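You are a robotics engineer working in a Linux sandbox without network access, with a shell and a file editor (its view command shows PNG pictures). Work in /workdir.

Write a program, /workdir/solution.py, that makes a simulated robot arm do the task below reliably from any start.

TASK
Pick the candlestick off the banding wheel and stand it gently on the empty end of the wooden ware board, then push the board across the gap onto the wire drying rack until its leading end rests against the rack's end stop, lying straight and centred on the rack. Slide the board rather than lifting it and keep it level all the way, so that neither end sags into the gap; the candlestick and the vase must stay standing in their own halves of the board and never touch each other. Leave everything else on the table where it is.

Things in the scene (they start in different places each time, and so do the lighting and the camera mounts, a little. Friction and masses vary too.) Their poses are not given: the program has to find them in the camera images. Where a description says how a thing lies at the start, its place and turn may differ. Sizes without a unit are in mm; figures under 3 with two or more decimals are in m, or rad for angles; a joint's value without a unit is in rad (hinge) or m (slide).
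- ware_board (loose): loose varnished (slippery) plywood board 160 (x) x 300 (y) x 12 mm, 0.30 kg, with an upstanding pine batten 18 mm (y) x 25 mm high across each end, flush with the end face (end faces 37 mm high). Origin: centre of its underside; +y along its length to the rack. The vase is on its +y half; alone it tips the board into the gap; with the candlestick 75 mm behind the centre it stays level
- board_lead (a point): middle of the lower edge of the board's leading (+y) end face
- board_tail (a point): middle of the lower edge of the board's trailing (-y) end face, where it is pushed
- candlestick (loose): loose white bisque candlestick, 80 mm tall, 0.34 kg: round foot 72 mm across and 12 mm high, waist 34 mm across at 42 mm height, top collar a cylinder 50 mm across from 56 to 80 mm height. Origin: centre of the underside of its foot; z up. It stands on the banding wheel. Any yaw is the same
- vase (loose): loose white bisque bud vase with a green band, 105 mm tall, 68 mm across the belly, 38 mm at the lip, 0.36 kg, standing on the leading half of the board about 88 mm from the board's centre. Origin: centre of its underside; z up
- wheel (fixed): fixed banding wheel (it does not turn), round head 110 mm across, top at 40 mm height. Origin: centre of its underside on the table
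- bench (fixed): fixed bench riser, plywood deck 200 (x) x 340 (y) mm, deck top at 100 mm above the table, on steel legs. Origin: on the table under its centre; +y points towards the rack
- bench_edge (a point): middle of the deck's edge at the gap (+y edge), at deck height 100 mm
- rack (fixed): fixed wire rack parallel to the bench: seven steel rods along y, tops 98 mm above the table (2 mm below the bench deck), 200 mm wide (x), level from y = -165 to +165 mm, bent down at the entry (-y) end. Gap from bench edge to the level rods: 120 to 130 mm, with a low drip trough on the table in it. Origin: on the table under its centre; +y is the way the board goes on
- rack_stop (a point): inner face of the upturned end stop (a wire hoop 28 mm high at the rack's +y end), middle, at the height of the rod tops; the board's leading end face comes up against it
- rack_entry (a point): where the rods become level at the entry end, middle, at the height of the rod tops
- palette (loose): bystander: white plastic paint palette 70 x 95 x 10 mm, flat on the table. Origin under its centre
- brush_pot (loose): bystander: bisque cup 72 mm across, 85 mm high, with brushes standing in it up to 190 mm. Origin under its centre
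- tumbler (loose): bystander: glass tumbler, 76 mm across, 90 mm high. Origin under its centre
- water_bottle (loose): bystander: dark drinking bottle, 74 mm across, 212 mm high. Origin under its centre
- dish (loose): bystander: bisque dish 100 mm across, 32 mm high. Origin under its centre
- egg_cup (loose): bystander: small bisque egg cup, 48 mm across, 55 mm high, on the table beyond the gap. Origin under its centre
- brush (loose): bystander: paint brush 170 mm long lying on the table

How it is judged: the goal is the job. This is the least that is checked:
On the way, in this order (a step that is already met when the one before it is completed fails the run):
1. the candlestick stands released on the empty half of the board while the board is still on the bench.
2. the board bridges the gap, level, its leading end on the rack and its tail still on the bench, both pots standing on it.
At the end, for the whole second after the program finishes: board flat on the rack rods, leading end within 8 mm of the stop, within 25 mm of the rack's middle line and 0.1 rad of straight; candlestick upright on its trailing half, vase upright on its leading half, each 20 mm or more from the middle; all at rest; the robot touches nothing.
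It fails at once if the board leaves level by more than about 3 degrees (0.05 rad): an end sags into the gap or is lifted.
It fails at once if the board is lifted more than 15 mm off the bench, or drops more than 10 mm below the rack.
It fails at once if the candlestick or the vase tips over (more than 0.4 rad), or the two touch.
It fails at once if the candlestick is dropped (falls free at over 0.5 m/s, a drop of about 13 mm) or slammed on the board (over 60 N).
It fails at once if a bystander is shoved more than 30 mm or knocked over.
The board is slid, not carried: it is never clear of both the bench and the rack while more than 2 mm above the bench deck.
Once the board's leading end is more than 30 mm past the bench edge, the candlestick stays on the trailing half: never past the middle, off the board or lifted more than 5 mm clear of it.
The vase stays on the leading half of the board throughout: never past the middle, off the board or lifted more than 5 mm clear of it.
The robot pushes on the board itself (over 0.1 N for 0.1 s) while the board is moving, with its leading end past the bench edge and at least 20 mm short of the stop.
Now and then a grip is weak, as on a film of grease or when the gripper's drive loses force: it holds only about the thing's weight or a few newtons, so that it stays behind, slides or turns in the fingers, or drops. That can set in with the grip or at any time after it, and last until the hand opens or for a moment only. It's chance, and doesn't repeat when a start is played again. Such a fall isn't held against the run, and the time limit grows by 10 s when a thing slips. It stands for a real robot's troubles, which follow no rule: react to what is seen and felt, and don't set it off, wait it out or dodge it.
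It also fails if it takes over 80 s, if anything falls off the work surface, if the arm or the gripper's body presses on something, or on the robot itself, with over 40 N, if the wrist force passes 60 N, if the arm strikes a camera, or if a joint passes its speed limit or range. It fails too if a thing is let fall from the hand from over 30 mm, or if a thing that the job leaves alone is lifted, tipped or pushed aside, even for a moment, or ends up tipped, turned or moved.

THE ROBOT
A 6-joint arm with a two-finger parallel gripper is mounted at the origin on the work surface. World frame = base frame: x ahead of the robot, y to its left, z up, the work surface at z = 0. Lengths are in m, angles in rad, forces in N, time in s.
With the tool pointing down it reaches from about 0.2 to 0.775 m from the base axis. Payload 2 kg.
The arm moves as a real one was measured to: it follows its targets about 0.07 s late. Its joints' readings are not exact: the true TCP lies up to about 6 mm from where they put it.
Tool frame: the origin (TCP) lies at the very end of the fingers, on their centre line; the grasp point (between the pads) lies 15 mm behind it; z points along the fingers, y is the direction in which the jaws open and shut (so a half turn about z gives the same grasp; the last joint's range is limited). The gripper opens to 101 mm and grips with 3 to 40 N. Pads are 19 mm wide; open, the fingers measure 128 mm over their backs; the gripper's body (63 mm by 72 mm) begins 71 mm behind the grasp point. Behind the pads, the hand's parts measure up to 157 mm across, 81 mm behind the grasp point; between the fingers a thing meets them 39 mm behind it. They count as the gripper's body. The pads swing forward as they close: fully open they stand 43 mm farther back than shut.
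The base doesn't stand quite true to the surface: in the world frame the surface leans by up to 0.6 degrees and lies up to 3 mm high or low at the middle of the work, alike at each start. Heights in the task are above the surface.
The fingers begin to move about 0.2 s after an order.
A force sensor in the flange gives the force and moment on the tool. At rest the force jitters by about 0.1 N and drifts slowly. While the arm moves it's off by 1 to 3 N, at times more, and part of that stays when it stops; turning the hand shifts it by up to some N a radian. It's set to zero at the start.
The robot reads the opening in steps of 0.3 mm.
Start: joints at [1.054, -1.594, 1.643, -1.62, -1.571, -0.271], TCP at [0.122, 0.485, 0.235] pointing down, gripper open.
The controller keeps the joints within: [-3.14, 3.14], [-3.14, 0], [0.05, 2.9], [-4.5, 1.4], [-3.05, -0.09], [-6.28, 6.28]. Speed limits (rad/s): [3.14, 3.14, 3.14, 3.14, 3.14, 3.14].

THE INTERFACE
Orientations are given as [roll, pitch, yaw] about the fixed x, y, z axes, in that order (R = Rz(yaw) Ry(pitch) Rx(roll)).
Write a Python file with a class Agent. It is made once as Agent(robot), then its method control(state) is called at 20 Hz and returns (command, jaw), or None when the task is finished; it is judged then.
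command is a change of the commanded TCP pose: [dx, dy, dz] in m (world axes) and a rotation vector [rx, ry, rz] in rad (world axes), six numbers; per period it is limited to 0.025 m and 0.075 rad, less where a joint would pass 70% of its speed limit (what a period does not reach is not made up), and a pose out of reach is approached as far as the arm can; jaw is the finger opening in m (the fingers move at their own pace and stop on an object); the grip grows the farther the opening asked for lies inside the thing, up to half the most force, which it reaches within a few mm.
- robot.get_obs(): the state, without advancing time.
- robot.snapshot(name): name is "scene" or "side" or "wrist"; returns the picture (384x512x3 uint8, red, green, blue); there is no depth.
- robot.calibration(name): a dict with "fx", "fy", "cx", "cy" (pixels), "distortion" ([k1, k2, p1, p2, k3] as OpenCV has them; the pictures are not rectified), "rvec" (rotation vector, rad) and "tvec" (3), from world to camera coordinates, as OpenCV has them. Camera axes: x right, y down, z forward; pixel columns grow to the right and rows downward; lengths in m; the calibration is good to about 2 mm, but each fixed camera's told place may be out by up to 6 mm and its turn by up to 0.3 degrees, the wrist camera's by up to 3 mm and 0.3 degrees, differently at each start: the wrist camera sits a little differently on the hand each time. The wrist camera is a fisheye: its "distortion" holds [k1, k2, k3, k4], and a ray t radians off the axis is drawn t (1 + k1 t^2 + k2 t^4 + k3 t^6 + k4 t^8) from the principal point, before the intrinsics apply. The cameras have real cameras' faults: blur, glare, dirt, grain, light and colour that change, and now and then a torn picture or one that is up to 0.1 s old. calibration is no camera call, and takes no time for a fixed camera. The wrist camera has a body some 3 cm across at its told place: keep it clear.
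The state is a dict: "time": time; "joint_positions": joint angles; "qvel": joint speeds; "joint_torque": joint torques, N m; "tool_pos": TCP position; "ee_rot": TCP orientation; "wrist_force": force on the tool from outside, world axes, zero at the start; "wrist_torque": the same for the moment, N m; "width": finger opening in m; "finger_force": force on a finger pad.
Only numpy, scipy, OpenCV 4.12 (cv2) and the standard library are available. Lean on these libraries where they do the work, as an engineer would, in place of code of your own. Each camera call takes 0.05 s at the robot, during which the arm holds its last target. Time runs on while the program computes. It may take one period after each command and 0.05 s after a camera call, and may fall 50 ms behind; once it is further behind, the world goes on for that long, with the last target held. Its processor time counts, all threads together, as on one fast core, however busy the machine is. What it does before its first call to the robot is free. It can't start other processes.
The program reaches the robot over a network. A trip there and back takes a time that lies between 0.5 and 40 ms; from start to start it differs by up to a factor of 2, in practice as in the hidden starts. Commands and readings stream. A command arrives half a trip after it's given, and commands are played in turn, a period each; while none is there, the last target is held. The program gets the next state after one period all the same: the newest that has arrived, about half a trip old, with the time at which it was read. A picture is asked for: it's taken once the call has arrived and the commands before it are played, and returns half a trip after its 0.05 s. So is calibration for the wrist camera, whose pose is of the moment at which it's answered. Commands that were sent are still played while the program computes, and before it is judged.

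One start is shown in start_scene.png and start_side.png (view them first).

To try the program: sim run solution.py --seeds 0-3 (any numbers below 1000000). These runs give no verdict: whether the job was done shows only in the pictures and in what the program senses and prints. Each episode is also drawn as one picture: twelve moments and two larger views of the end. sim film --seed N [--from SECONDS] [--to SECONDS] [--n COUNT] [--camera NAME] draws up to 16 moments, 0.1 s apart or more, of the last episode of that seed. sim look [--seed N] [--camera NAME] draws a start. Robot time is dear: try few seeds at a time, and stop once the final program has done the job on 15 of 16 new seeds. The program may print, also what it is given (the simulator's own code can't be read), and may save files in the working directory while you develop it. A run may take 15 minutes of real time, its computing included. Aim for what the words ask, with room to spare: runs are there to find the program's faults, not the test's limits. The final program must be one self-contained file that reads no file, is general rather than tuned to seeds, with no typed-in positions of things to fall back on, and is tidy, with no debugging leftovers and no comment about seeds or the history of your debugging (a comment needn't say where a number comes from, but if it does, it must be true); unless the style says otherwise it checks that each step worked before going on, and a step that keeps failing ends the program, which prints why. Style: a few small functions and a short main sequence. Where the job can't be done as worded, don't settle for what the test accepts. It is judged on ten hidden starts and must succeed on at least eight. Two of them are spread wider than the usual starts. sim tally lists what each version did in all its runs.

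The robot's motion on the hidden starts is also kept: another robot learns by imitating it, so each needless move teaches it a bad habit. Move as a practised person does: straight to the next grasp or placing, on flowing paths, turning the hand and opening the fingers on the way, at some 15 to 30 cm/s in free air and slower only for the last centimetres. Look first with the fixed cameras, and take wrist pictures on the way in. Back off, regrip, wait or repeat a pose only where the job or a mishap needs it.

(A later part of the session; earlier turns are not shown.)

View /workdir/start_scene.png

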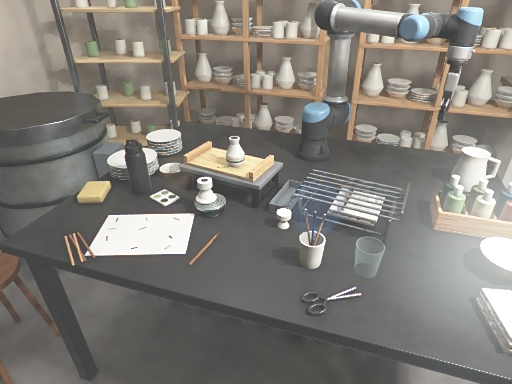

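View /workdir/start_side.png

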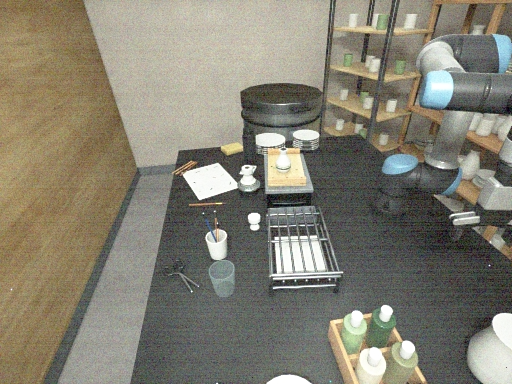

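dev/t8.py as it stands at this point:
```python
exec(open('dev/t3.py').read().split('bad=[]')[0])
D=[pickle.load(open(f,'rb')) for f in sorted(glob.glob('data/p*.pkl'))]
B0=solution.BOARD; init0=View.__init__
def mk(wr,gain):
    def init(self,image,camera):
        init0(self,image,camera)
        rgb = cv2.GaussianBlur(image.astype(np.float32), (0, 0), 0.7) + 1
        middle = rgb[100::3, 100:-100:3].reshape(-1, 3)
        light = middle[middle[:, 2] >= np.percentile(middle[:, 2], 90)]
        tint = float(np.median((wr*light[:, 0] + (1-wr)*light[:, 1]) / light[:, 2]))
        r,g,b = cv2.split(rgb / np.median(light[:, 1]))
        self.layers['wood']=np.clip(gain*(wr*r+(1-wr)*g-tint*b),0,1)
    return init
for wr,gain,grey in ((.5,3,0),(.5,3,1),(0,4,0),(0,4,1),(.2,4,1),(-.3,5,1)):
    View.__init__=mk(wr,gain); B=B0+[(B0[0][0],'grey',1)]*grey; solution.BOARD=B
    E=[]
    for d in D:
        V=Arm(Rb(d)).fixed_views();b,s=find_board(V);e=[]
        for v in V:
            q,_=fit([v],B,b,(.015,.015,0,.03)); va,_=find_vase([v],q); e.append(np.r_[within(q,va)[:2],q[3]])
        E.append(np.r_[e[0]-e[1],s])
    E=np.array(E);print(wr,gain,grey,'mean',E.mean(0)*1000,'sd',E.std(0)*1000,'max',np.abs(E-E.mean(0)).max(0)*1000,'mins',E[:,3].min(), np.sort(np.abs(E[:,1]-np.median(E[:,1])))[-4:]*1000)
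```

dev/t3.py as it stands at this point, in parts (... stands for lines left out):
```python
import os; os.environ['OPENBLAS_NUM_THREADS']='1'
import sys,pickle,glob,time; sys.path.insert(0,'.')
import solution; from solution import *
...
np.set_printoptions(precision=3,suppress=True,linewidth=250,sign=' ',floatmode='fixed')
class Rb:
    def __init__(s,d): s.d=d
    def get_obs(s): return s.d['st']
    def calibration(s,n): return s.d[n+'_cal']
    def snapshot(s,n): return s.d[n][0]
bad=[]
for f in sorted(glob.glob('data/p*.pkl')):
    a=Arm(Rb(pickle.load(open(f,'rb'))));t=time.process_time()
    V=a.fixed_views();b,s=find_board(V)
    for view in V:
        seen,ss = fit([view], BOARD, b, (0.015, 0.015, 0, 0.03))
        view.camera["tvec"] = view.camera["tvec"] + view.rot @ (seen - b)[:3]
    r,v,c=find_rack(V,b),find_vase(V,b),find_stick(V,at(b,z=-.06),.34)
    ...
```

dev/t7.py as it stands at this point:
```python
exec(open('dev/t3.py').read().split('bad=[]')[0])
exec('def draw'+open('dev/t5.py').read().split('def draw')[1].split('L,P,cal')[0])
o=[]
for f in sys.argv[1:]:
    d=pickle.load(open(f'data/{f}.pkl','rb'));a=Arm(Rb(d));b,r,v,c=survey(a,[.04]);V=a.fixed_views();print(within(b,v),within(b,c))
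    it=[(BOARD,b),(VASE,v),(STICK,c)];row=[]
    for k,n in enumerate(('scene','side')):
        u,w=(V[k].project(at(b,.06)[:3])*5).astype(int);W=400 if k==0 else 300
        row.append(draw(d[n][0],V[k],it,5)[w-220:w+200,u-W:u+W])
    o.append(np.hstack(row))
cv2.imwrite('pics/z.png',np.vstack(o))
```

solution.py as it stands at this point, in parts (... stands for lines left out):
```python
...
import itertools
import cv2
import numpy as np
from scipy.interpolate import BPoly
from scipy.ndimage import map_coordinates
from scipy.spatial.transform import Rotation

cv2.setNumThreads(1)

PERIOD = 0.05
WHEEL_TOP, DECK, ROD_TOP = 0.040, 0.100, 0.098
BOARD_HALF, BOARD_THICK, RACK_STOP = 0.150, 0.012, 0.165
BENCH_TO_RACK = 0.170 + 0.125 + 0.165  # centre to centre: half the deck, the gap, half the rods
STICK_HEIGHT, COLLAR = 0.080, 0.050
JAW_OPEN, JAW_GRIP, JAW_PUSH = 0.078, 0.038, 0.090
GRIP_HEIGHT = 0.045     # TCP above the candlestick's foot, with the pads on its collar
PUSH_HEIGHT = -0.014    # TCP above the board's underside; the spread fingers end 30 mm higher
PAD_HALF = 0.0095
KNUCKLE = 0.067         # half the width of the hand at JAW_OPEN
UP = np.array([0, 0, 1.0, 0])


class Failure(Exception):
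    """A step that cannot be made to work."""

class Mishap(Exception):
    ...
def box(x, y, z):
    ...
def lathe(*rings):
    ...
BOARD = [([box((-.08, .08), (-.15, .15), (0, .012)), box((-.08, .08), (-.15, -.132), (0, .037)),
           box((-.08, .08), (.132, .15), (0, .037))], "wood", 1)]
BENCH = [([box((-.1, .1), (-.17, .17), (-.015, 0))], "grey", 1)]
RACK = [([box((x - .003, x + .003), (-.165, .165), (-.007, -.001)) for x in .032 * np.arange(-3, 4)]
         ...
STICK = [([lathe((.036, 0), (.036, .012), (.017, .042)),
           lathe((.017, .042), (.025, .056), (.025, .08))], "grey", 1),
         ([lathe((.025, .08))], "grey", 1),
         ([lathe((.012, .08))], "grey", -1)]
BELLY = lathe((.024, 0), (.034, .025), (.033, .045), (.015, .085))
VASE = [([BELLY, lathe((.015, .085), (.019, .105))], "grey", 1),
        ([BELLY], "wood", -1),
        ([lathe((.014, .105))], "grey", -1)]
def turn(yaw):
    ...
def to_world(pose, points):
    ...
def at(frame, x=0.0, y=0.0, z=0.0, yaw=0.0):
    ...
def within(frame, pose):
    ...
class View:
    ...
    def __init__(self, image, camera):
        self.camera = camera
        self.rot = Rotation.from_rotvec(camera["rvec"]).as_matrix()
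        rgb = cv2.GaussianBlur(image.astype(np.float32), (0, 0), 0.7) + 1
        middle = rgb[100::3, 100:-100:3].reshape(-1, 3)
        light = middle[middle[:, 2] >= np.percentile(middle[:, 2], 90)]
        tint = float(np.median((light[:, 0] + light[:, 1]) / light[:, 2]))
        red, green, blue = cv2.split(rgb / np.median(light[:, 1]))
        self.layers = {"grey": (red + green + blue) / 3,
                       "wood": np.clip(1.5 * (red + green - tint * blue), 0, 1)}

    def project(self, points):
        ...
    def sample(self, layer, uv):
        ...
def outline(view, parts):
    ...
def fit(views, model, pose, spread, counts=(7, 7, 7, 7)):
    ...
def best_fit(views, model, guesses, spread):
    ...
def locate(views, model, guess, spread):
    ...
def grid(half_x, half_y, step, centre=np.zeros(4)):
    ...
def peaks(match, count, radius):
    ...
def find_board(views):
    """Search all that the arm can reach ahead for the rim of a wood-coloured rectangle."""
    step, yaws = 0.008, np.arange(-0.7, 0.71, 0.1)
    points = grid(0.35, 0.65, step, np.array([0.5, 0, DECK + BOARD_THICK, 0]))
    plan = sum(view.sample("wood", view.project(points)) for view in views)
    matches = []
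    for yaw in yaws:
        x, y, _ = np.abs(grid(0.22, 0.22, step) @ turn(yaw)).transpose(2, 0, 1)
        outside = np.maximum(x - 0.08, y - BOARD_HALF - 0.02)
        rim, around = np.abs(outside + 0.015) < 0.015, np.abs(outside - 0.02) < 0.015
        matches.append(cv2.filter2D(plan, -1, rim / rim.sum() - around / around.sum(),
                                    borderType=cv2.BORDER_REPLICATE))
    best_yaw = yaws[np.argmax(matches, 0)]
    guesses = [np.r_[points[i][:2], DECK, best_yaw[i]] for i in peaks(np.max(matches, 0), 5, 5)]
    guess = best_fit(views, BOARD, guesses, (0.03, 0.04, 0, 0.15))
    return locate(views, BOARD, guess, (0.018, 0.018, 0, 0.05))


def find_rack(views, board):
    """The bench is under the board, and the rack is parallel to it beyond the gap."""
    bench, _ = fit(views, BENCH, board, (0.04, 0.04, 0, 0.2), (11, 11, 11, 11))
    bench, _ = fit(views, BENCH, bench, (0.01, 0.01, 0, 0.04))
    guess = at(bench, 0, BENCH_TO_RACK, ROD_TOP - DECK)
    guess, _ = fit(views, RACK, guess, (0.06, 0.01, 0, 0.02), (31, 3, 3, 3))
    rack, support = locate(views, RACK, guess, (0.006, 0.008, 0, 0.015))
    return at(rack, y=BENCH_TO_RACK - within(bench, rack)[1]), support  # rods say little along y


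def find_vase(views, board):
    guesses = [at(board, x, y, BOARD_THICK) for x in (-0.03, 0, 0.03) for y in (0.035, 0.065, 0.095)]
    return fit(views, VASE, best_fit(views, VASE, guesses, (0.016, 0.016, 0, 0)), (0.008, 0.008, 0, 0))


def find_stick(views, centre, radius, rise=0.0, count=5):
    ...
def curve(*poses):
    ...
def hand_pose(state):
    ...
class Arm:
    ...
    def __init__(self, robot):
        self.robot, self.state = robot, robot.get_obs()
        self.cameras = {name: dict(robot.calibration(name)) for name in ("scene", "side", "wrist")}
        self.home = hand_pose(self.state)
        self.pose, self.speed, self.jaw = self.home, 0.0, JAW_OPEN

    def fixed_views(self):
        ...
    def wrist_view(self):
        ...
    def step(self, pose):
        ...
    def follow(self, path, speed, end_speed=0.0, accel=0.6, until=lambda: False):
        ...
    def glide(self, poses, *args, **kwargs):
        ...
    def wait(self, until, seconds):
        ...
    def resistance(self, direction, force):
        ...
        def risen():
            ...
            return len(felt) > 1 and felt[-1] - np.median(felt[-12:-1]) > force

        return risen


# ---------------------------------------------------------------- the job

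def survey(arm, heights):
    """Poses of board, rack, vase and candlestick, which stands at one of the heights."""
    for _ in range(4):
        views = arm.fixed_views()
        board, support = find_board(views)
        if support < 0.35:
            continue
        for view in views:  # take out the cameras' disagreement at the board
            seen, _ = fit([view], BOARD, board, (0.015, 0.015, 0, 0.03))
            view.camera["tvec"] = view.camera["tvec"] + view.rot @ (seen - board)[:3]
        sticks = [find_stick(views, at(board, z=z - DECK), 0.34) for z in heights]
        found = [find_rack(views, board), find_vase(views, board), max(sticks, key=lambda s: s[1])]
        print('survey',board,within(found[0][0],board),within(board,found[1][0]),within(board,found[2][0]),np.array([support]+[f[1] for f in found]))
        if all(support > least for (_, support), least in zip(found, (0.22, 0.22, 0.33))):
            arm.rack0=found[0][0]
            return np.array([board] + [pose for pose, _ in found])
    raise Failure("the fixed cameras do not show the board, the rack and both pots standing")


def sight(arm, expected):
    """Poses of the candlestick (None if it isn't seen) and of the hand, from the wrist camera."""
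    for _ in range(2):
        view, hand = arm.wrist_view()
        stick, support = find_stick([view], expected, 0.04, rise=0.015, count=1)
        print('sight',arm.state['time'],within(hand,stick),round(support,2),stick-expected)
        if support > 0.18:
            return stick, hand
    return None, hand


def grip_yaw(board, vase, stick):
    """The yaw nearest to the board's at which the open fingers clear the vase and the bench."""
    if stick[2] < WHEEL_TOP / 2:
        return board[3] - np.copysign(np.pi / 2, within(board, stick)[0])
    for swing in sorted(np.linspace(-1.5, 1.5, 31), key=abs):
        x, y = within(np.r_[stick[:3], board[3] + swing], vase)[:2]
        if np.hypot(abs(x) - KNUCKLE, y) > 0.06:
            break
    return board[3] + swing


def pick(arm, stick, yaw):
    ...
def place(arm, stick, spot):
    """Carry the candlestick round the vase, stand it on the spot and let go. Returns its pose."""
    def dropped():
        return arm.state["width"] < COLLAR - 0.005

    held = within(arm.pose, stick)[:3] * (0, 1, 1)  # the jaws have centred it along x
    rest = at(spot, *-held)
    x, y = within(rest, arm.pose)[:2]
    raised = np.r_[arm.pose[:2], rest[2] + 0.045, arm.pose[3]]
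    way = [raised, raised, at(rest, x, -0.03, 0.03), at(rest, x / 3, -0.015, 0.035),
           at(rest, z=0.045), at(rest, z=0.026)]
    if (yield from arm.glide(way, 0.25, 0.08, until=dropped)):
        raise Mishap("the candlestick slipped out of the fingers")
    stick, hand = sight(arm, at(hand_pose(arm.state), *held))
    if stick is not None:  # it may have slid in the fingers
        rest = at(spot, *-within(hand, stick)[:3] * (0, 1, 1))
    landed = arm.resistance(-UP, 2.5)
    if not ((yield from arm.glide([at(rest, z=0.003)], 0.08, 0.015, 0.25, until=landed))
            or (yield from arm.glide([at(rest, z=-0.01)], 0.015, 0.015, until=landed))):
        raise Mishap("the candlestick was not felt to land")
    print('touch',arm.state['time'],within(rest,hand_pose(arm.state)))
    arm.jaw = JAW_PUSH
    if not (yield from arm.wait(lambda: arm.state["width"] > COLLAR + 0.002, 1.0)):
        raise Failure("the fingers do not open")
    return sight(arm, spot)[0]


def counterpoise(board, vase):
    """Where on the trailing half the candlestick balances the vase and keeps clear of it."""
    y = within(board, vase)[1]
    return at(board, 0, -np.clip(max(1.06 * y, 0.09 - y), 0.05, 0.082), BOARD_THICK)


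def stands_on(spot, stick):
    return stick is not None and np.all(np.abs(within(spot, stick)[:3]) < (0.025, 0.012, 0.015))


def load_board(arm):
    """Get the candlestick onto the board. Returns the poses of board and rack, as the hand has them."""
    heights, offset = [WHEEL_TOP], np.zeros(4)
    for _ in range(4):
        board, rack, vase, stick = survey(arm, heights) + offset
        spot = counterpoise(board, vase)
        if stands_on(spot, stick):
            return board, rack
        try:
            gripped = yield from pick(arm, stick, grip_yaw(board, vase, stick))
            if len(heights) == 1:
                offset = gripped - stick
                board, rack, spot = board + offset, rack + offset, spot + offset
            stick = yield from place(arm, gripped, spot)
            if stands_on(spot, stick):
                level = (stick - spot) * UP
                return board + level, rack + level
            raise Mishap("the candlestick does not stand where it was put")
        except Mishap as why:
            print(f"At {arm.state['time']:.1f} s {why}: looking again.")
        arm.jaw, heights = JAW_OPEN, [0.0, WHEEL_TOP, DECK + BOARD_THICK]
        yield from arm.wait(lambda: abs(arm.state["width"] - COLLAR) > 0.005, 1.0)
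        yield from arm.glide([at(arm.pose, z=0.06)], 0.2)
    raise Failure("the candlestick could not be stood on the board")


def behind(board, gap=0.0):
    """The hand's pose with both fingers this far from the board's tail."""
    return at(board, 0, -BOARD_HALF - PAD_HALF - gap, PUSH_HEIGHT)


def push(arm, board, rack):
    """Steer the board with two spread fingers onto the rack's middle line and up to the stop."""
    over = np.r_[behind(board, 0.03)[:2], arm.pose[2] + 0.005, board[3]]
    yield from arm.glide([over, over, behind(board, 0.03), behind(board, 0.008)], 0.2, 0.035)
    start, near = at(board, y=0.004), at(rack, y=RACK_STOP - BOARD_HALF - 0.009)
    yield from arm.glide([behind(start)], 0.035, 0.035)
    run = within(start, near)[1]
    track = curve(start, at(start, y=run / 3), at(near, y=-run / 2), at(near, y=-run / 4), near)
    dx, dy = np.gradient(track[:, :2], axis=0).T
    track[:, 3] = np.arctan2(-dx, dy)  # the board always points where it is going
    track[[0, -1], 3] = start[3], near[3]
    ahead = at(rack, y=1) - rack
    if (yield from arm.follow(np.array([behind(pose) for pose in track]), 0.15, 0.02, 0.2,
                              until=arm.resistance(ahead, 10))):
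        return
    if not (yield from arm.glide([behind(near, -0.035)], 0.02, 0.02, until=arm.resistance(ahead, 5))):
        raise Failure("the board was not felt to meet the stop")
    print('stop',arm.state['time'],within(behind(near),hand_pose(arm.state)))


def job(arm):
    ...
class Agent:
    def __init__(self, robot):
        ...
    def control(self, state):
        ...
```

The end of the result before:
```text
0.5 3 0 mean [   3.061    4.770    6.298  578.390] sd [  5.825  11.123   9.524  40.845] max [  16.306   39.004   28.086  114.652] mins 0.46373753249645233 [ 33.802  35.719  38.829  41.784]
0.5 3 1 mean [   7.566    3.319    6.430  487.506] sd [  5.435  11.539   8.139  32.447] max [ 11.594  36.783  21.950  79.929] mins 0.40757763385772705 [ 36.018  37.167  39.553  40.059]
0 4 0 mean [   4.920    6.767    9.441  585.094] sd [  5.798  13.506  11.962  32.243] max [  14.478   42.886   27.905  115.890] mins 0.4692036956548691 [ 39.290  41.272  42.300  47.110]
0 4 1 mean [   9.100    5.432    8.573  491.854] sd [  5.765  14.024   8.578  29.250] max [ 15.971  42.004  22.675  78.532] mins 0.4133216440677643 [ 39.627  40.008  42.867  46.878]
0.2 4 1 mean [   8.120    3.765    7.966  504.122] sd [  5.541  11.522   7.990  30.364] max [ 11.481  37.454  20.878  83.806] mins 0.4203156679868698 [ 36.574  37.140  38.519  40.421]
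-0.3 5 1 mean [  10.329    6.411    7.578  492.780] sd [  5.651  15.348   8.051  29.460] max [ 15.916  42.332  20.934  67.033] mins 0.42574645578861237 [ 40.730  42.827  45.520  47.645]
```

```bash
cd /workdir; python - <<'E'
s=open('dev/t8.py').read()
s=s.replace("for wr,gain,grey in","""C=[]
for d in D:
    a=Arm(Rb(d));c=survey(a,[.04])[3];V=a.fixed_views()
    row=[]
    for v,n in zip(V,('scene','side')):
        p=fit([v],STICK,fit([v],STICK,c,(.01,.01,0,0))[0],(.005,.005,0,0))[0]
        row.append(p+np.r_[v.rot.T@(v.camera['tvec']-d[n+'_cal']['tvec']),0])
    C.append(row)
for wr,gain,grey in""")
s=s.replace("for d in D:\n        V","for d,c in zip(D,C):\n        V").replace("for v in V:","for v,p in zip(V,c):").replace("q,_=fit([v],B,b,(.015,.015,0,.03)); va,_=find_vase([v],q); e.append(np.r_[within(q,va)[:2],q[3]])","q,_=fit([v],B,b,(.015,.015,0,.03)); e.append(np.r_[(q-p)[:2],q[3]])")
open('dev/t8.py','w').write(s)
E
python dev/t8.py
```

```text
0.5 3 0 mean [ -2.985  -3.057   6.298 578.390] sd [  3.794   4.723   9.524  40.845] max [   9.331   14.455   28.086  114.652] mins 0.46373753249645233 [ 10.391  10.489  11.220  13.777]
0.5 3 1 mean [ -7.099  -1.149   6.430 487.506] sd [  3.807   3.956   8.139  32.447] max [ 14.886  12.173  21.950  79.929] mins 0.40757763385772705 [  8.260   8.719  10.519  13.081]
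0 4 0 mean [ -3.242  -3.194   9.441 585.094] sd [  3.692   3.916  11.962  32.243] max [   9.048   10.023   27.905  115.890] mins 0.4692036956548691 [  9.743   9.969  10.100  11.052]
0 4 1 mean [ -7.203  -1.190   8.573 491.854] sd [  3.741   3.944   8.578  29.250] max [ 15.229  11.566  22.675  78.532] mins 0.4133216440677643 [  7.849   8.516   8.801  12.015]
0.2 4 1 mean [ -7.105  -1.191   7.966 504.122] sd [  4.030   3.783   7.990  30.364] max [ 14.244  11.567  20.878  83.806] mins 0.4203156679868698 [  7.707   7.808   9.203  11.981]
-0.3 5 1 mean [ -7.494  -1.290   7.578 492.780] sd [  3.525   3.827   8.051  29.460] max [  8.118  10.586  20.934  67.033] mins 0.42574645578861237 [  8.279   8.868   8.895  11.241]
```

```bash
cd /workdir; python - <<'E'
s=open('solution.py').read()
def rep(a,b):
    global s
    assert a in s,a
    s=s.replace(a,b)
rep("np.median((light[:, 0] + light[:, 1]) / light[:, 2])","np.median(light[:, 1] / light[:, 2])")
rep('''        self.layers = {"grey": (red + green + blue) / 3,
                       "wood": np.clip(1.5 * (red + green - tint * blue), 0, 1)}''','''        self.layers = {"grey": (red + green + blue) / 3, "wood": np.clip(4 * (green - tint * blue), 0, 1)}''')
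a=s.index('def find_rack');b=s.index('def find_vase')
s=s[:a]+'''def find_bench(views, board):
    guess, _ = fit(views, BENCH, board, (0.04, 0.04, 0, 0.2), (11, 11, 11, 11))
    return fit(views, BENCH, guess, (0.01, 0.01, 0, 0.04))


def find_rack(views, bench):
    """The rods give the rack's middle line; the known gap gives its distance from the bench."""
    guess = at(bench, 0, BENCH_TO_RACK, ROD_TOP - DECK)
    guess, _ = fit(views, RACK, guess, (0.06, 0.01, 0, 0.02), (31, 3, 3, 3))
    rack, support = locate(views, RACK, guess, (0.006, 0.008, 0, 0.015))
    return at(rack, y=BENCH_TO_RACK - within(bench, rack)[1]), support


'''+s[b:]
rep("KNUCKLE = 0.067         # half the width of the hand at JAW_OPEN","FINGER, KNUCKLE = 0.053, 0.067  # how far they stand out from the TCP at JAW_OPEN")
rep("BOARD_HALF, BOARD_THICK, RACK_STOP = 0.150, 0.012, 0.165","BOARD_HALF, BOARD_SIDE, BOARD_THICK, BENCH_SIDE = 0.150, 0.080, 0.012, 0.100\nAT_STOP = 0.165 - BOARD_HALF  # the board's centre on the rack when it touches the stop")
rep("np.maximum(x - 0.08,","np.maximum(x - BOARD_SIDE,")
rep('''self.home, 0.0, JAW_OPEN
''','''self.home, 0.0, JAW_OPEN
        self.offset = np.zeros(4)  # from where the fixed cameras see a thing to where the hand finds it
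''')
a=s.index('def survey');b=s.index('def sight')
s=s[:a]+'''def survey(arm, heights):
    """Poses of board, bench, rack, vase and candlestick, which stands at one of the heights."""
    for _ in range(4):
        views = arm.fixed_views()
        board, support = find_board(views)
        if support < 0.35:
            continue
        for view in views:  # take out the cameras' disagreement at the board
            seen, _ = fit([view], BOARD, board, (0.015, 0.015, 0, 0.03))
            view.camera["tvec"] = view.camera["tvec"] + view.rot @ (seen - board)[:3]
        bench = find_bench(views, board)
        stick = max((find_stick(views, at(board, z=z - DECK), 0.34) for z in heights), key=lambda f: f[1])
        poses, supports = zip(bench, find_rack(views, bench[0]), find_vase(views, board), stick)
        if np.all(np.greater(supports, (0.25, 0.22, 0.22, 0.33))):
            return np.array([board, *poses])
    raise Failure("the fixed cameras do not show the board, the rack and both pots standing")


'''+s[b:]
rep('''        print('sight',arm.state['time'],within(hand,stick),round(support,2),stick-expected)
''','')
a=s.index('def grip_yaw');b=s.index('def pick')
s=s[:a]+'''def grip_yaw(board, bench, vase, stick):
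    """The yaw nearest to the board's at which the open hand clears the vase, the board and the bench."""
    side = np.copysign(1, within(board, stick)[0])
    on_table, on_board = stick[2] < WHEEL_TOP / 2, stick[2] > 2 * WHEEL_TOP
    for swing in np.linspace(np.pi / 2 * on_table, np.pi / 2, 16):
        hand = np.r_[stick[:3], board[3] - side * swing]
        finger, knuckle = at(hand, -side * FINGER), at(hand, -side * KNUCKLE)
        room = min(side * within(board, finger)[0] - BOARD_SIDE - 0.02,
                   side * within(bench, finger)[0] - BENCH_SIDE - 0.01)
        if np.linalg.norm((knuckle - vase)[:2]) > 0.06 and (on_board or room > 0):
            break
    return hand[3]


'''+s[b:]
rep('''    raised = np.r_[arm.pose[:2], rest[2] + 0.045, arm.pose[3]]
    way = [raised, raised, at(''','''    raised = np.r_[arm.pose[:2], rest[2] + 0.045, arm.pose[3]]
    way = [raised, raised + at(rest, y=-y / 2) - rest, at(''')
rep('''at(rest, x, -0.03, 0.03), at(rest, x / 3, -0.015, 0.035),
           at(rest, z=0.045),''','''at(rest, x, -0.025, 0.03),
           at(rest, x / 3, -0.012, 0.035), at(rest, z=0.045),''')
rep('''    print('touch',arm.state['time'],within(rest,hand_pose(arm.state)))
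''','')
rep("0.05, 0.082)","0.05, 0.078)")
a=s.index('def load_board');b=s.index('def behind')
s=s[:a]+'''def load_board(arm):
    """Get the candlestick onto the board. Returns the poses of board and rack for the hand."""
    heights = [WHEEL_TOP]
    for _ in range(4):
        seen = survey(arm, heights)
        board, bench, rack, vase, stick = seen + arm.offset
        if stands_on(counterpoise(board, vase), stick):
            return board, rack
        try:
            gripped = yield from pick(arm, stick, grip_yaw(board, bench, vase, stick))
            arm.offset += gripped - stick
            board, bench, rack, vase, stick = seen + arm.offset
            spot = counterpoise(board, vase)
            stick = yield from place(arm, stick, spot)
            if not stands_on(spot, stick):
                raise Mishap("the candlestick does not stand where it was put")
            return np.array([board, rack]) + (stick - spot) * UP
        except Mishap as why:
            print(f"At {arm.state['time']:.1f} s, {why}: looking again.")
        arm.jaw, heights = JAW_OPEN, [0.0, WHEEL_TOP, DECK + BOARD_THICK]
        yield from arm.wait(lambda: abs(arm.state["width"] - COLLAR) > 0.005, 1.0)
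        yield from arm.glide([at(arm.pose, z=0.08)], 0.2)
    raise Failure("the candlestick could not be stood on the board")


'''+s[b:]
rep('''    over = np.r_[behind(board, 0.03)''','''    arm.jaw = JAW_PUSH
    over = np.r_[behind(board, 0.03)''')
rep("RACK_STOP - BOARD_HALF - 0.009","AT_STOP - 0.009")
a=s.index('    if (yield from arm.follow(np.array');b=s.index('class Agent')
s=s[:a]+'''    path = np.array([behind(pose) for pose in track])
    blocked = (yield from arm.follow(path, 0.15, 0.02, 0.2, until=arm.resistance(ahead, 10))) or (
        yield from arm.glide([behind(near, -0.03)], 0.02, 0.02, until=arm.resistance(ahead, 5)))
    beyond = within(behind(at(rack, y=AT_STOP)), hand_pose(arm.state))[1]
    yield from arm.glide([at(arm.pose, y=-0.025), at(arm.pose, y=-0.03, z=0.06)], 0.2)
    if not blocked:
        raise Failure("the board was not felt to meet the stop")
    if beyond < -0.02:
        raise Failure(f"the board jammed {-1000 * beyond:.0f} mm short of the stop")
    print(f"The board met the stop {1000 * beyond:+.0f} mm from where it was expected.")


def confirm(arm, rack):
    """Check in the fixed cameras that the board lies true on the rack with both pots standing."""
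    views, goal = arm.fixed_views(), at(rack, y=AT_STOP) - arm.offset
    guess, _ = fit(views, BOARD, goal, (0.03, 0.02, 0, 0.12))
    board, support = locate(views, BOARD, guess, (0.01, 0.01, 0, 0.03))
    x, _, _, yaw = within(goal, board)
    lie = f"the board lies {1000 * x:+.0f} mm off the rack's middle line, turned {yaw:+.3f} rad"
    if support < 0.25 or abs(x) > 0.02 or abs(yaw) > 0.08:
        raise Failure(lie)
    pots = find_vase(views, board), find_stick(views, at(board, 0, -0.065, BOARD_THICK), 0.04)
    if min(support for _, support in pots) < 0.2:
        raise Failure("the pots are not both seen standing on the board")
    print(f"Done: {lie}.")


def job(arm):
    board, rack = yield from load_board(arm)
    yield from push(arm, board, rack)
    confirm(arm, rack)


'''+s[b:]
open('solution.py','w').write(s)
E
cat > dev/t3b.py <<'E'
exec(open('dev/t3.py').read().split('bad=[]')[0])
S=[]
for f in sorted(glob.glob('data/p*.pkl')):
    a=Arm(Rb(pickle.load(open(f,'rb'))))
    b,be,r,v,c=survey(a,[.04]);V=a.fixed_views()
    su=[find_board(V)[1],find_bench(V,b)[1],find_rack(V,be)[1],find_vase(V,b)[1],find_stick(V,at(b,z=-.06),.34)[1],max(find_stick(V,at(b,z=z),.34)[1] for z in (-.1,.012))]
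    S.append([*su,*within(be,r)[[0,3]],*within(be,b)[[0,1,3]],within(be,c)[0],*within(b,v)[:2],grip_yaw(b,be,v,c)-b[3]])
    if abs(S[-1][-1])>0 or abs(S[-1][6])>.012: print(f,np.array(S[-1][6:]))
S=np.array(S);print(np.percentile(S,[0,5,50,95,100],axis=0))
E
python dev/t3b.py; sed -i 's/b,r,v,c=survey/b,be,r,v,c=survey/' dev/t7.py dev/ev.py; python dev/t7.py pq262232 pq221795 pr210511 p03_1833
```

View /workdir/pics/z.png

```text
data/p07_3270.pkl [-0.003 -0.008 -0.011 -0.002 -0.002  0.162  0.009  0.061 -0.314]
data/pq196668.pkl [-0.017  0.041 -0.010 -0.005 -0.009  0.172 -0.027  0.061  0.000]
data/pq199424.pkl [-0.003 -0.006  0.006 -0.007  0.007  0.162 -0.003  0.075 -0.314]
data/pq218846.pkl [-0.003  0.005 -0.004  0.011 -0.034  0.160  0.033  0.058 -0.314]
data/pq226116.pkl [ 0.001  0.015 -0.010 -0.005 -0.026  0.161 -0.022  0.075 -0.314]
data/pq232839.pkl [ 0.027 -0.029 -0.004  0.012  0.007  0.190 -0.002  0.026  0.000]
data/pq239549.pkl [ 0.005 -0.002  0.012 -0.010 -0.059  0.148  0.020  0.023 -0.942]
data/pq246113.pkl [ 0.017 -0.015 -0.001 -0.001 -0.049  0.186  0.001  0.063  0.000]
data/pq251974.pkl [-0.020  0.038 -0.001 -0.011 -0.012  0.159 -0.005  0.028 -0.419]
data/pr210511.pkl [-0.019  0.043 -0.009  0.012 -0.012  0.181  0.003  0.075  0.000]
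[[ 0.470  0.333  0.305  0.310  0.402  0.322 -0.020 -0.029 -0.015 -0.015 -0.061  0.148 -0.030  0.015 -0.942]
 [ 0.538  0.397  0.326  0.325  0.435  0.329 -0.013 -0.009 -0.014 -0.011 -0.049  0.161 -0.023  0.024 -0.314]
 [ 0.596  0.458  0.379  0.374  0.535  0.360 -0.000 -0.001 -0.003 -0.001  0.000  0.179  0.003  0.063  0.000]
 [ 0.626  0.520  0.458  0.422  0.588  0.406  0.006  0.034  0.011  0.013  0.054  0.192  0.028  0.086  0.000]
 [ 0.644  0.557  0.541  0.450  0.614  0.472  0.027  0.043  0.013  0.029  0.065  0.198  0.034  0.089  0.000]]
[-0.010  0.015  0.012  0.000] [ 0.185  0.125 -0.060  0.000]
[-0.005  0.075  0.012  0.000] [ 0.197  0.127 -0.060  0.000]
[ 0.003  0.075  0.012  0.000] [ 0.189  0.076 -0.060  0.000]
[-0.005  0.078  0.012  0.000] [ 0.192  0.026 -0.060  0.000]
```

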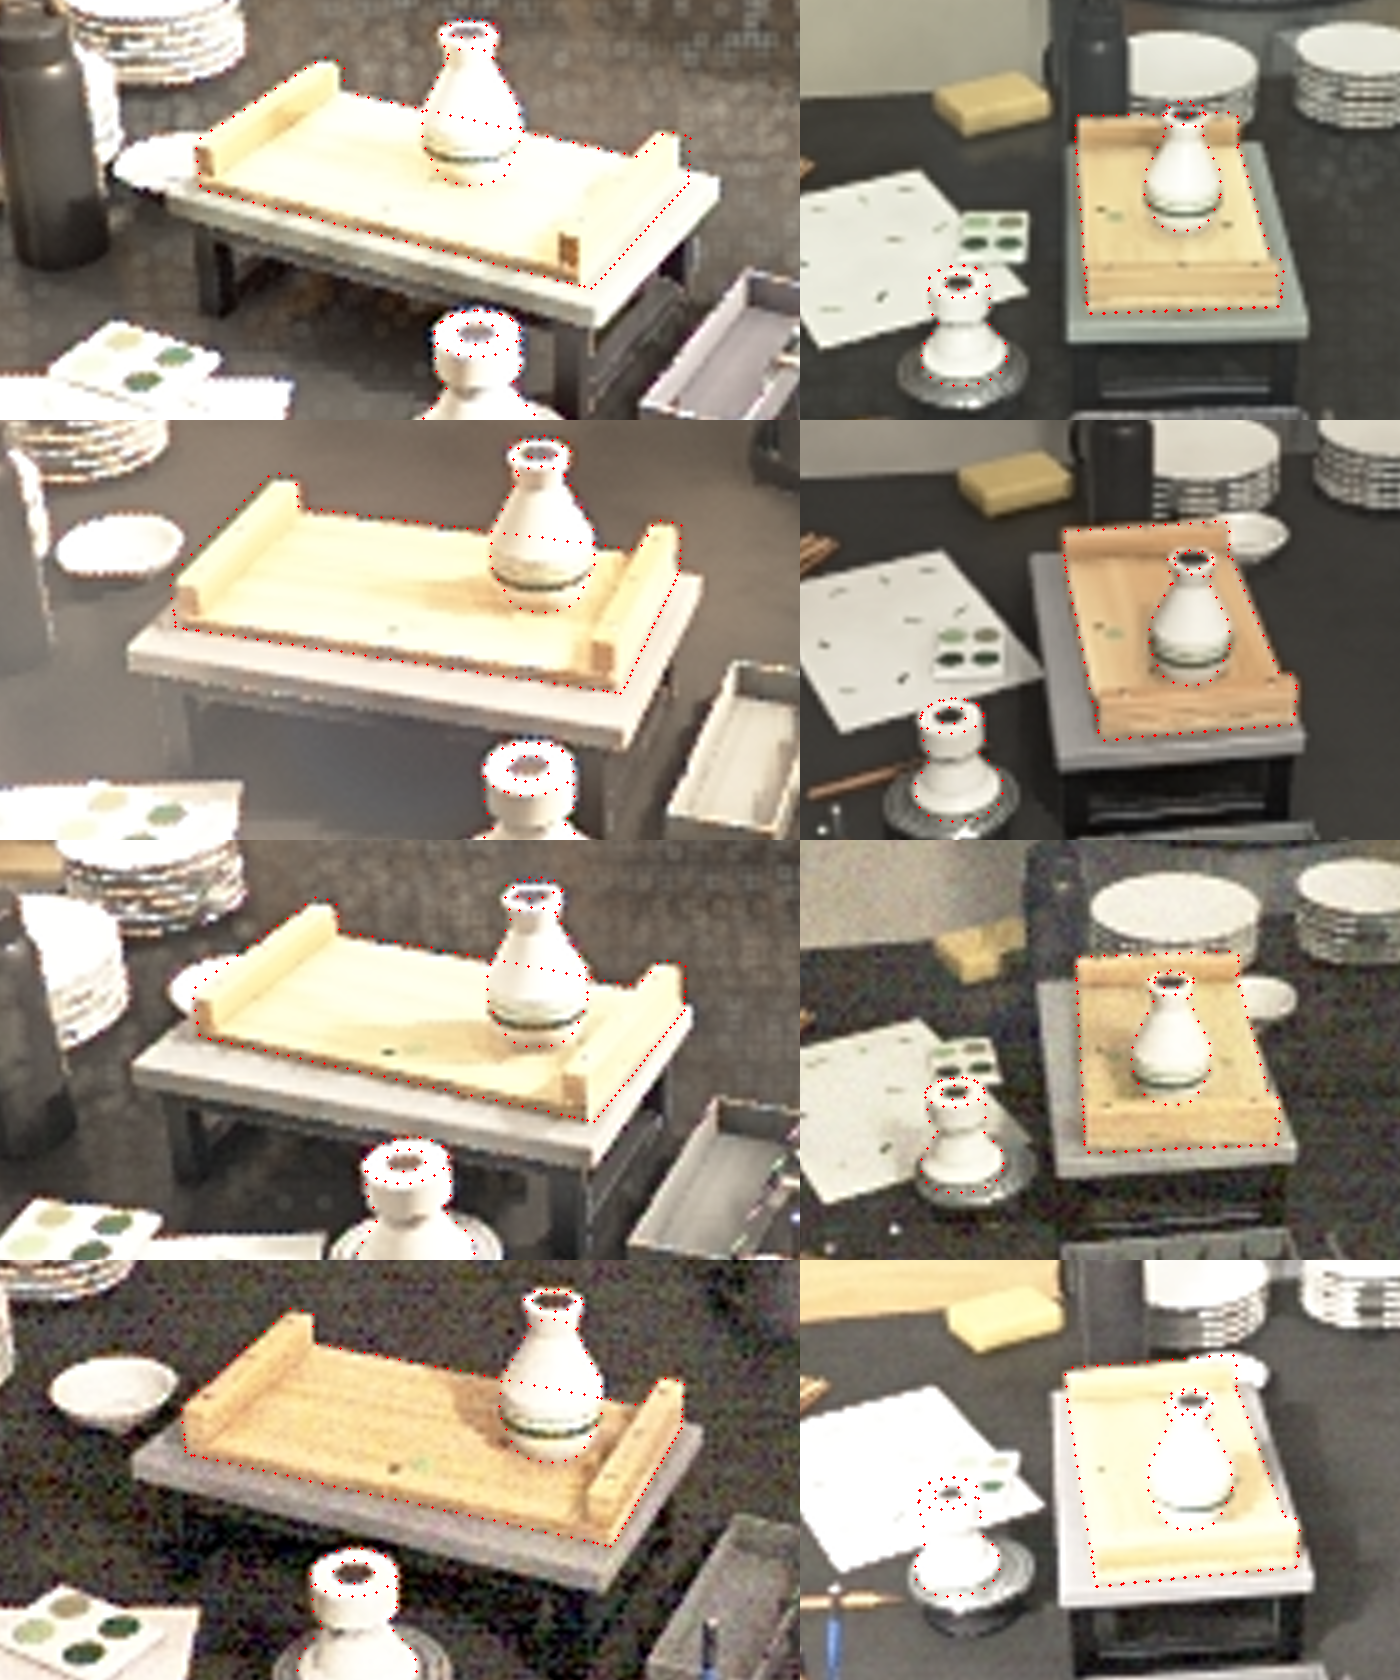

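```bash
cd /workdir; cat > dev/t9.py <<'E'
exec(open('dev/t3.py').read().split('bad=[]')[0])
exec('def draw'+open('dev/t5.py').read().split('def draw')[1].split('L,P,cal')[0])
o=[];E=[];M=[]
for f in sorted(glob.glob('data/p*.pkl')):
    d=pickle.load(open(f,'rb'));a=Arm(Rb(d));b,be,r,v,c=survey(a,[.04]);V=a.fixed_views()
    r2,s=locate(V,RACK,locate(V,RACK,r,(.003,.02,0,.01))[0],(.003,.008,0,.01));e=within(r,r2)[1];E.append(e)
    alt=[fit(V,RACK,at(r,x),(.006,.008,0,.015))[1] for x in (-.032,0,.032)]
    M.append([find_stick(V,at(b,z=-.06),.34)[1]-max(find_stick(V,at(b,z=z),.34)[1] for z in (-.1,.012)),alt[1]-max(alt[0],alt[2])])
    if abs(e)>.009 or abs(within(be,r)[3])>.025 or abs(within(be,b)[1])>.02:
        print(f,e,within(be,r),within(be,b),np.array(alt))
        it=[(BENCH,be),(RACK,r)]
        o.append(np.hstack([draw(d['scene'][0],V[0],it)[420:780,420:1320],cv2.resize(draw(d['side'][0],V[1],it)[420:920,600:1100],(360,360))]))
print(np.sort(E)*1000,np.sort(M,0)[:5]);cv2.imwrite('pics/z.png',np.vstack(o[:6]))
E
python dev/t9.py
```

View /workdir/pics/z.png

```text
data/p01_1110.pkl -0.015428268928123127 [ 0.001  0.460 -0.002 -0.001] [-0.005  0.006  0.000 -0.013] [ 0.388  0.433  0.374]
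data/p03_1833.pkl 0.013404835503381599 [-0.006  0.460 -0.002  0.001] [-0.003  0.010  0.000  0.040] [ 0.326  0.367  0.298]
data/p11_4759.pkl -0.010069847488012635 [-0.005  0.460 -0.002  0.000] [-0.013 -0.007  0.000 -0.010] [ 0.360  0.415  0.342]
data/pq193440.pkl 0.03250421307655367 [-0.003  0.460 -0.002 -0.001] [ 0.004 -0.007  0.000 -0.061] [ 0.286  0.321  0.273]
data/pq196668.pkl -0.0028138341107038865 [-0.017  0.460 -0.002  0.041] [-0.010 -0.005  0.000 -0.009] [ 0.260  0.313  0.265]
data/pq199406.pkl -0.01429617849702745 [-0.012  0.460 -0.002  0.033] [-0.014  0.006  0.000 -0.006] [ 0.336  0.406  0.379]
data/pq199424.pkl 0.022291614956815715 [-0.003  0.460 -0.002 -0.006] [ 0.006 -0.007  0.000  0.007] [ 0.221  0.246  0.209]
data/pq216470.pkl -0.009887841730258126 [ 0.001  0.460 -0.002 -0.003] [ 0.013  0.009  0.000 -0.030] [ 0.369  0.415  0.338]
data/pq218846.pkl -0.011017821681456524 [-0.003  0.460 -0.002  0.005] [-0.004  0.011  0.000 -0.034] [ 0.298  0.345  0.285]
data/pq219543.pkl -0.018146404786682363 [ 0.000  0.460 -0.002 -0.007] [ 0.012 -0.003  0.000 -0.027] [ 0.404  0.468  0.421]
data/pq223051.pkl -0.012742292410794923 [-0.004  0.460 -0.002  0.018] [-0.010  0.009  0.000 -0.022] [ 0.341  0.384  0.334]
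data/pq226519.pkl -0.01909408961452945 [ 0.000  0.460 -0.002  0.007] [-0.001 -0.009  0.000  0.056] [ 0.294  0.344  0.313]
data/pq232839.pkl -0.0032335077362973955 [ 0.027  0.460 -0.002 -0.029] [-0.004  0.012  0.000  0.007] [ 0.324  0.362  0.324]
data/pq240818.pkl -0.021658275659863 [-0.001  0.460 -0.002  0.010] [ 0.011 -0.006  0.000  0.000] [ 0.308  0.354  0.322]
data/pq243688.pkl -0.0098995563499901 [ 0.000  0.460 -0.002 -0.002] [-0.014 -0.011  0.000  0.059] [ 0.370  0.419  0.364]
data/pq251974.pkl -0.006560705323619535 [-0.020  0.460 -0.002  0.038] [-0.001 -0.011  0.000 -0.012] [ 0.311  0.371  0.327]
data/pq252099.pkl 0.015232487696098734 [ 0.002  0.460 -0.002 -0.004] [ 0.003 -0.008  0.000  0.022] [ 0.284  0.328  0.266]
data/pq262232.pkl -0.009075815533929745 [-0.001  0.460 -0.002 -0.003] [ 0.003  0.003  0.000  0.014] [ 0.304  0.345  0.291]
data/pq268980.pkl -0.002890777300350816 [ 0.000  0.460 -0.002  0.029] [-0.004  0.029  0.000  0.000] [ 0.330  0.391  0.344]
data/pr210511.pkl -0.003791250009130016 [-0.019  0.460 -0.002  0.043] [-0.009  0.012  0.000 -0.012] [ 0.290  0.333  0.276]
data/pr213479.pkl 0.02341428291372521 [ 0.003  0.460 -0.002  0.001] [-0.000  0.013  0.000  0.041] [ 0.353  0.391  0.331]
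data/pr231193.pkl 0.02881468123453001 [ 0.007  0.460 -0.002 -0.006] [-0.010  0.008  0.000  0.047] [ 0.291  0.321  0.278]
data/pr233015.pkl -0.027438536708664578 [ 0.001  0.460 -0.002 -0.002] [ 0.001  0.006  0.000 -0.005] [ 0.324  0.374  0.340]
[-27.439 -21.658 -19.094 -18.146 -15.428 -14.296 -12.742 -11.018 -10.070  -9.900  -9.888  -9.076  -8.705  -8.522  -8.159  -7.669  -7.559  -6.975  -6.702  -6.592  -6.561  -4.817  -4.704  -4.677  -4.635  -4.441  -3.791  -3.636  -3.267  -3.240  -3.234
  -3.213  -2.891  -2.814  -2.263  -2.076  -1.999  -1.537  -1.487  -1.345  -1.007  -0.909  -0.570  -0.186   0.241   0.566   1.116   1.187   2.015   2.311   2.820   2.895  13.405  15.232  22.292  23.414  28.815  32.504] [[-0.067  0.025]
 [-0.028  0.025]
 [ 0.072  0.025]
 [ 0.081  0.026]
 [ 0.088  0.027]]
```

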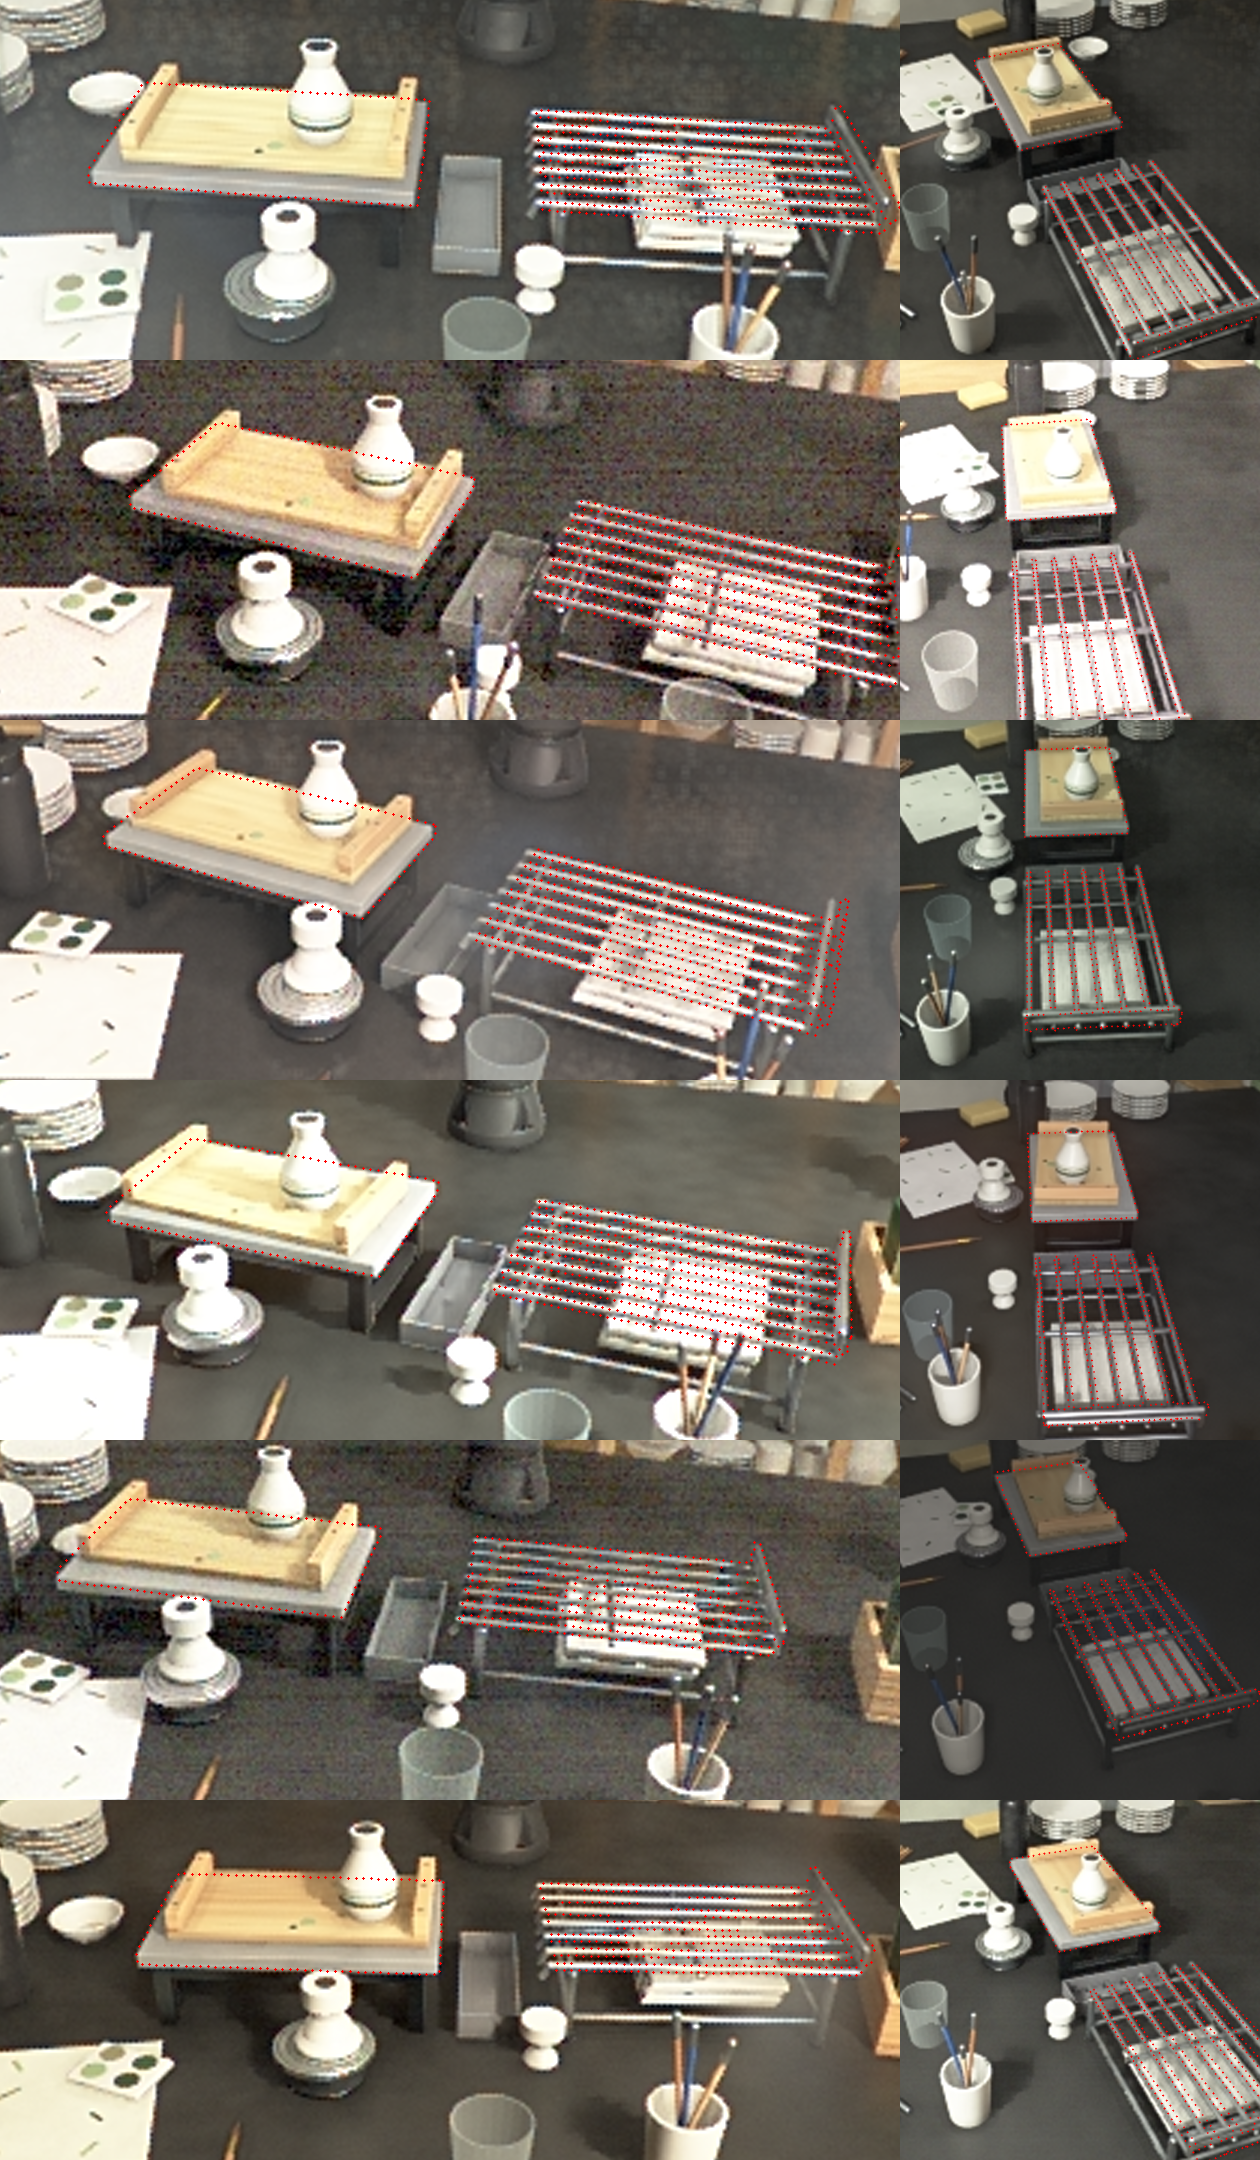

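```bash
cd /workdir; cat > dev/t10.py <<'E'
exec(open('dev/t3.py').read().split('bad=[]')[0])
for f in sorted(glob.glob('data/p*.pkl')):
    d=pickle.load(open(f,'rb'));a=Arm(Rb(d));b,be,r,v,c=survey(a,[.04]);V=a.fixed_views()
    F=[find_stick(V,at(b,z=z),.34) for z in (-.06,-.1,.012)]
    if F[0][1]-max(F[1][1],F[2][1])<.09: print(f,within(b,v)[:2],*[(within(b,p)[:2],np.array([fit([w],STICK,p,(.004,.004,0,0))[1] for w in V])) for p,s in F])
E
python dev/t10.py
```

```text
data/p03_1833.pkl [-0.005  0.078] (array([ 0.192,  0.026]), array([ 0.573,  0.223])) (array([ 0.141,  0.001]), array([ 0.640,  0.222])) (array([ 0.289,  0.074]), array([ 0.562,  0.122]))
data/pq219543.pkl [ 0.023  0.047] (array([ 0.164,  0.098]), array([ 0.587,  0.409])) (array([ 0.108,  0.081]), array([ 0.665,  0.182])) (array([ 0.265,  0.127]), array([ 0.537,  0.179]))
data/pq252099.pkl [-0.015  0.072] (array([ 0.187,  0.015]), array([ 0.566,  0.367])) (array([ 0.131, -0.013]), array([ 0.625,  0.144])) (array([ 0.288,  0.067]), array([ 0.564,  0.168]))
data/pq268980.pkl [-0.003  0.084] (array([ 0.202,  0.006]), array([ 0.548,  0.292])) (array([ 0.159, -0.028]), array([ 0.623,  0.339])) (array([ 0.298,  0.078]), array([ 0.530,  0.242]))
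data/pr210511.pkl [ 0.003  0.075] (array([ 0.189,  0.076]), array([ 0.476,  0.420])) (array([ 0.143,  0.046]), array([ 0.540,  0.174])) (array([ 0.286,  0.136]), array([ 0.488,  0.239]))
```

```bash
cd /workdir; python - <<'E'
s=open('solution.py').read()
def rep(a,b):
    global s
    assert a in s,a
    s=s.replace(a,b)
rep('''        stick = max((find_stick(views, at(board, z=z - DECK), 0.34) for z in heights), key=lambda f: f[1])
''','''        sticks = {z: find_stick(views, at(board, z=z - DECK), 0.34) for z in heights}
        stick = sticks[max(heights, key=lambda z: sticks[z][1] + 0.08 * (z == WHEEL_TOP))]  # near tie: wheel
''')
rep("(0.06, 0.01, 0, 0.02), (31, 3, 3, 3)","(0.06, 0.01, 0, 0.045), (31, 3, 3, 7)")
rep("behind(near, -0.03)]","behind(near, -0.04)]")
open('solution.py','w').write(s)
E
cat > dev/sliptail.py <<'E'

_A2 = Agent
class Agent(_A2):
    ph=0
    def control(s, st):
        st=dict(st)
        if s.ph==0 and s.arm.jaw==JAW_GRIP and st['finger_force']>12: s.ph=1; s.p0=st['tool_pos'].copy()
        if s.ph==1:
            d=np.linalg.norm((st['tool_pos']-s.p0)[:2])
            if {'stay':True,'table':d>.075,'board':d>.1 and s.arm.speed<.2,'slide':d>.03}[MODE]: s.ph=2; s.t0=st['time']; print('slip at',st['time'],st['tool_pos'])
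        o=super().control(st)
        if o is not None and s.ph==2:
            if st['time']-s.t0>{'stay':.6,'slide':.04}.get(MODE,.3): s.ph=3
            else: o=(o[0],.0505 if MODE=='slide' else .052)
        return o
E
for m in "stay 21" "board 22" "table 23" "slide 24"; do set -- $m; (cat solution.py dev/logtail.py; echo "MODE='$1'"; cat dev/sliptail.py) > dev/slip_$1.py; echo == $1; sim run dev/slip_$1.py --seeds $2; done
```

```text
== stay
seed 21: ran (20.42 s, 0.58 s of it while the program computed)
  peaks (forces smoothed over 0.04 s; joint_speed as a share of its limit): {'wrist_N': 14.62, 'joint_speed': 0.26}
  printed:
    slip at 4.875 [ 0.6024 -0.1529  0.0762]
    At 5.8 s, the candlestick slipped out of the fingers: looking again.
    The board met the stop +3 mm from where it was expected.
    Done: the board lies -0 mm off the rack's middle line, turned -0.017 rad.
    /workdir/data/r_201285.pkl
seed 21 drawn, picture: /workdir/pics/film_72_21.png
1 run
== board
seed 22: ran (15.67 s, 0.28 s of it while the program computed)
  peaks (forces smoothed over 0.04 s; joint_speed as a share of its limit): {'wrist_N': 12.59, 'joint_speed': 0.28}
  printed:
    slip at 6.5083 [ 0.5254 -0.2901  0.1807]
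    The board met the stop +7 mm from where it was expected.
    Done: the board lies -2 mm off the rack's middle line, turned -0.013 rad.
    /workdir/data/r_249314.pkl
seed 22 drawn, picture: /workdir/pics/film_73_22.png
1 run
== table
seed 23: ran (9.94 s, 1.16 s of it while the program computed)
  peaks (forces smoothed over 0.04 s; joint_speed as a share of its limit): {'wrist_N': 4.56, 'joint_speed': 0.26}
  printed:
    slip at 5.625 [ 0.5893 -0.2366  0.1792]
    At 6.3 s, the candlestick slipped out of the fingers: looking again.
    Stopped: the fixed cameras do not show the board, the rack and both pots standing
    /workdir/data/r_241516.pkl
seed 23 drawn, picture: /workdir/pics/film_74_23.png
1 run
== slide
seed 24: ran (15.49 s, 0.25 s of it while the program computed)
  peaks (forces smoothed over 0.04 s; joint_speed as a share of its limit): {'wrist_N': 14.67, 'joint_speed': 0.26}
  printed:
    slip at 5.45 [ 0.6741 -0.1119  0.1576]
    The board met the stop -2 mm from where it was expected.
    Done: the board lies -2 mm off the rack's middle line, turned -0.021 rad.
    /workdir/data/r_238278.pkl
seed 24 drawn, picture: /workdir/pics/film_75_24.png
1 run
```

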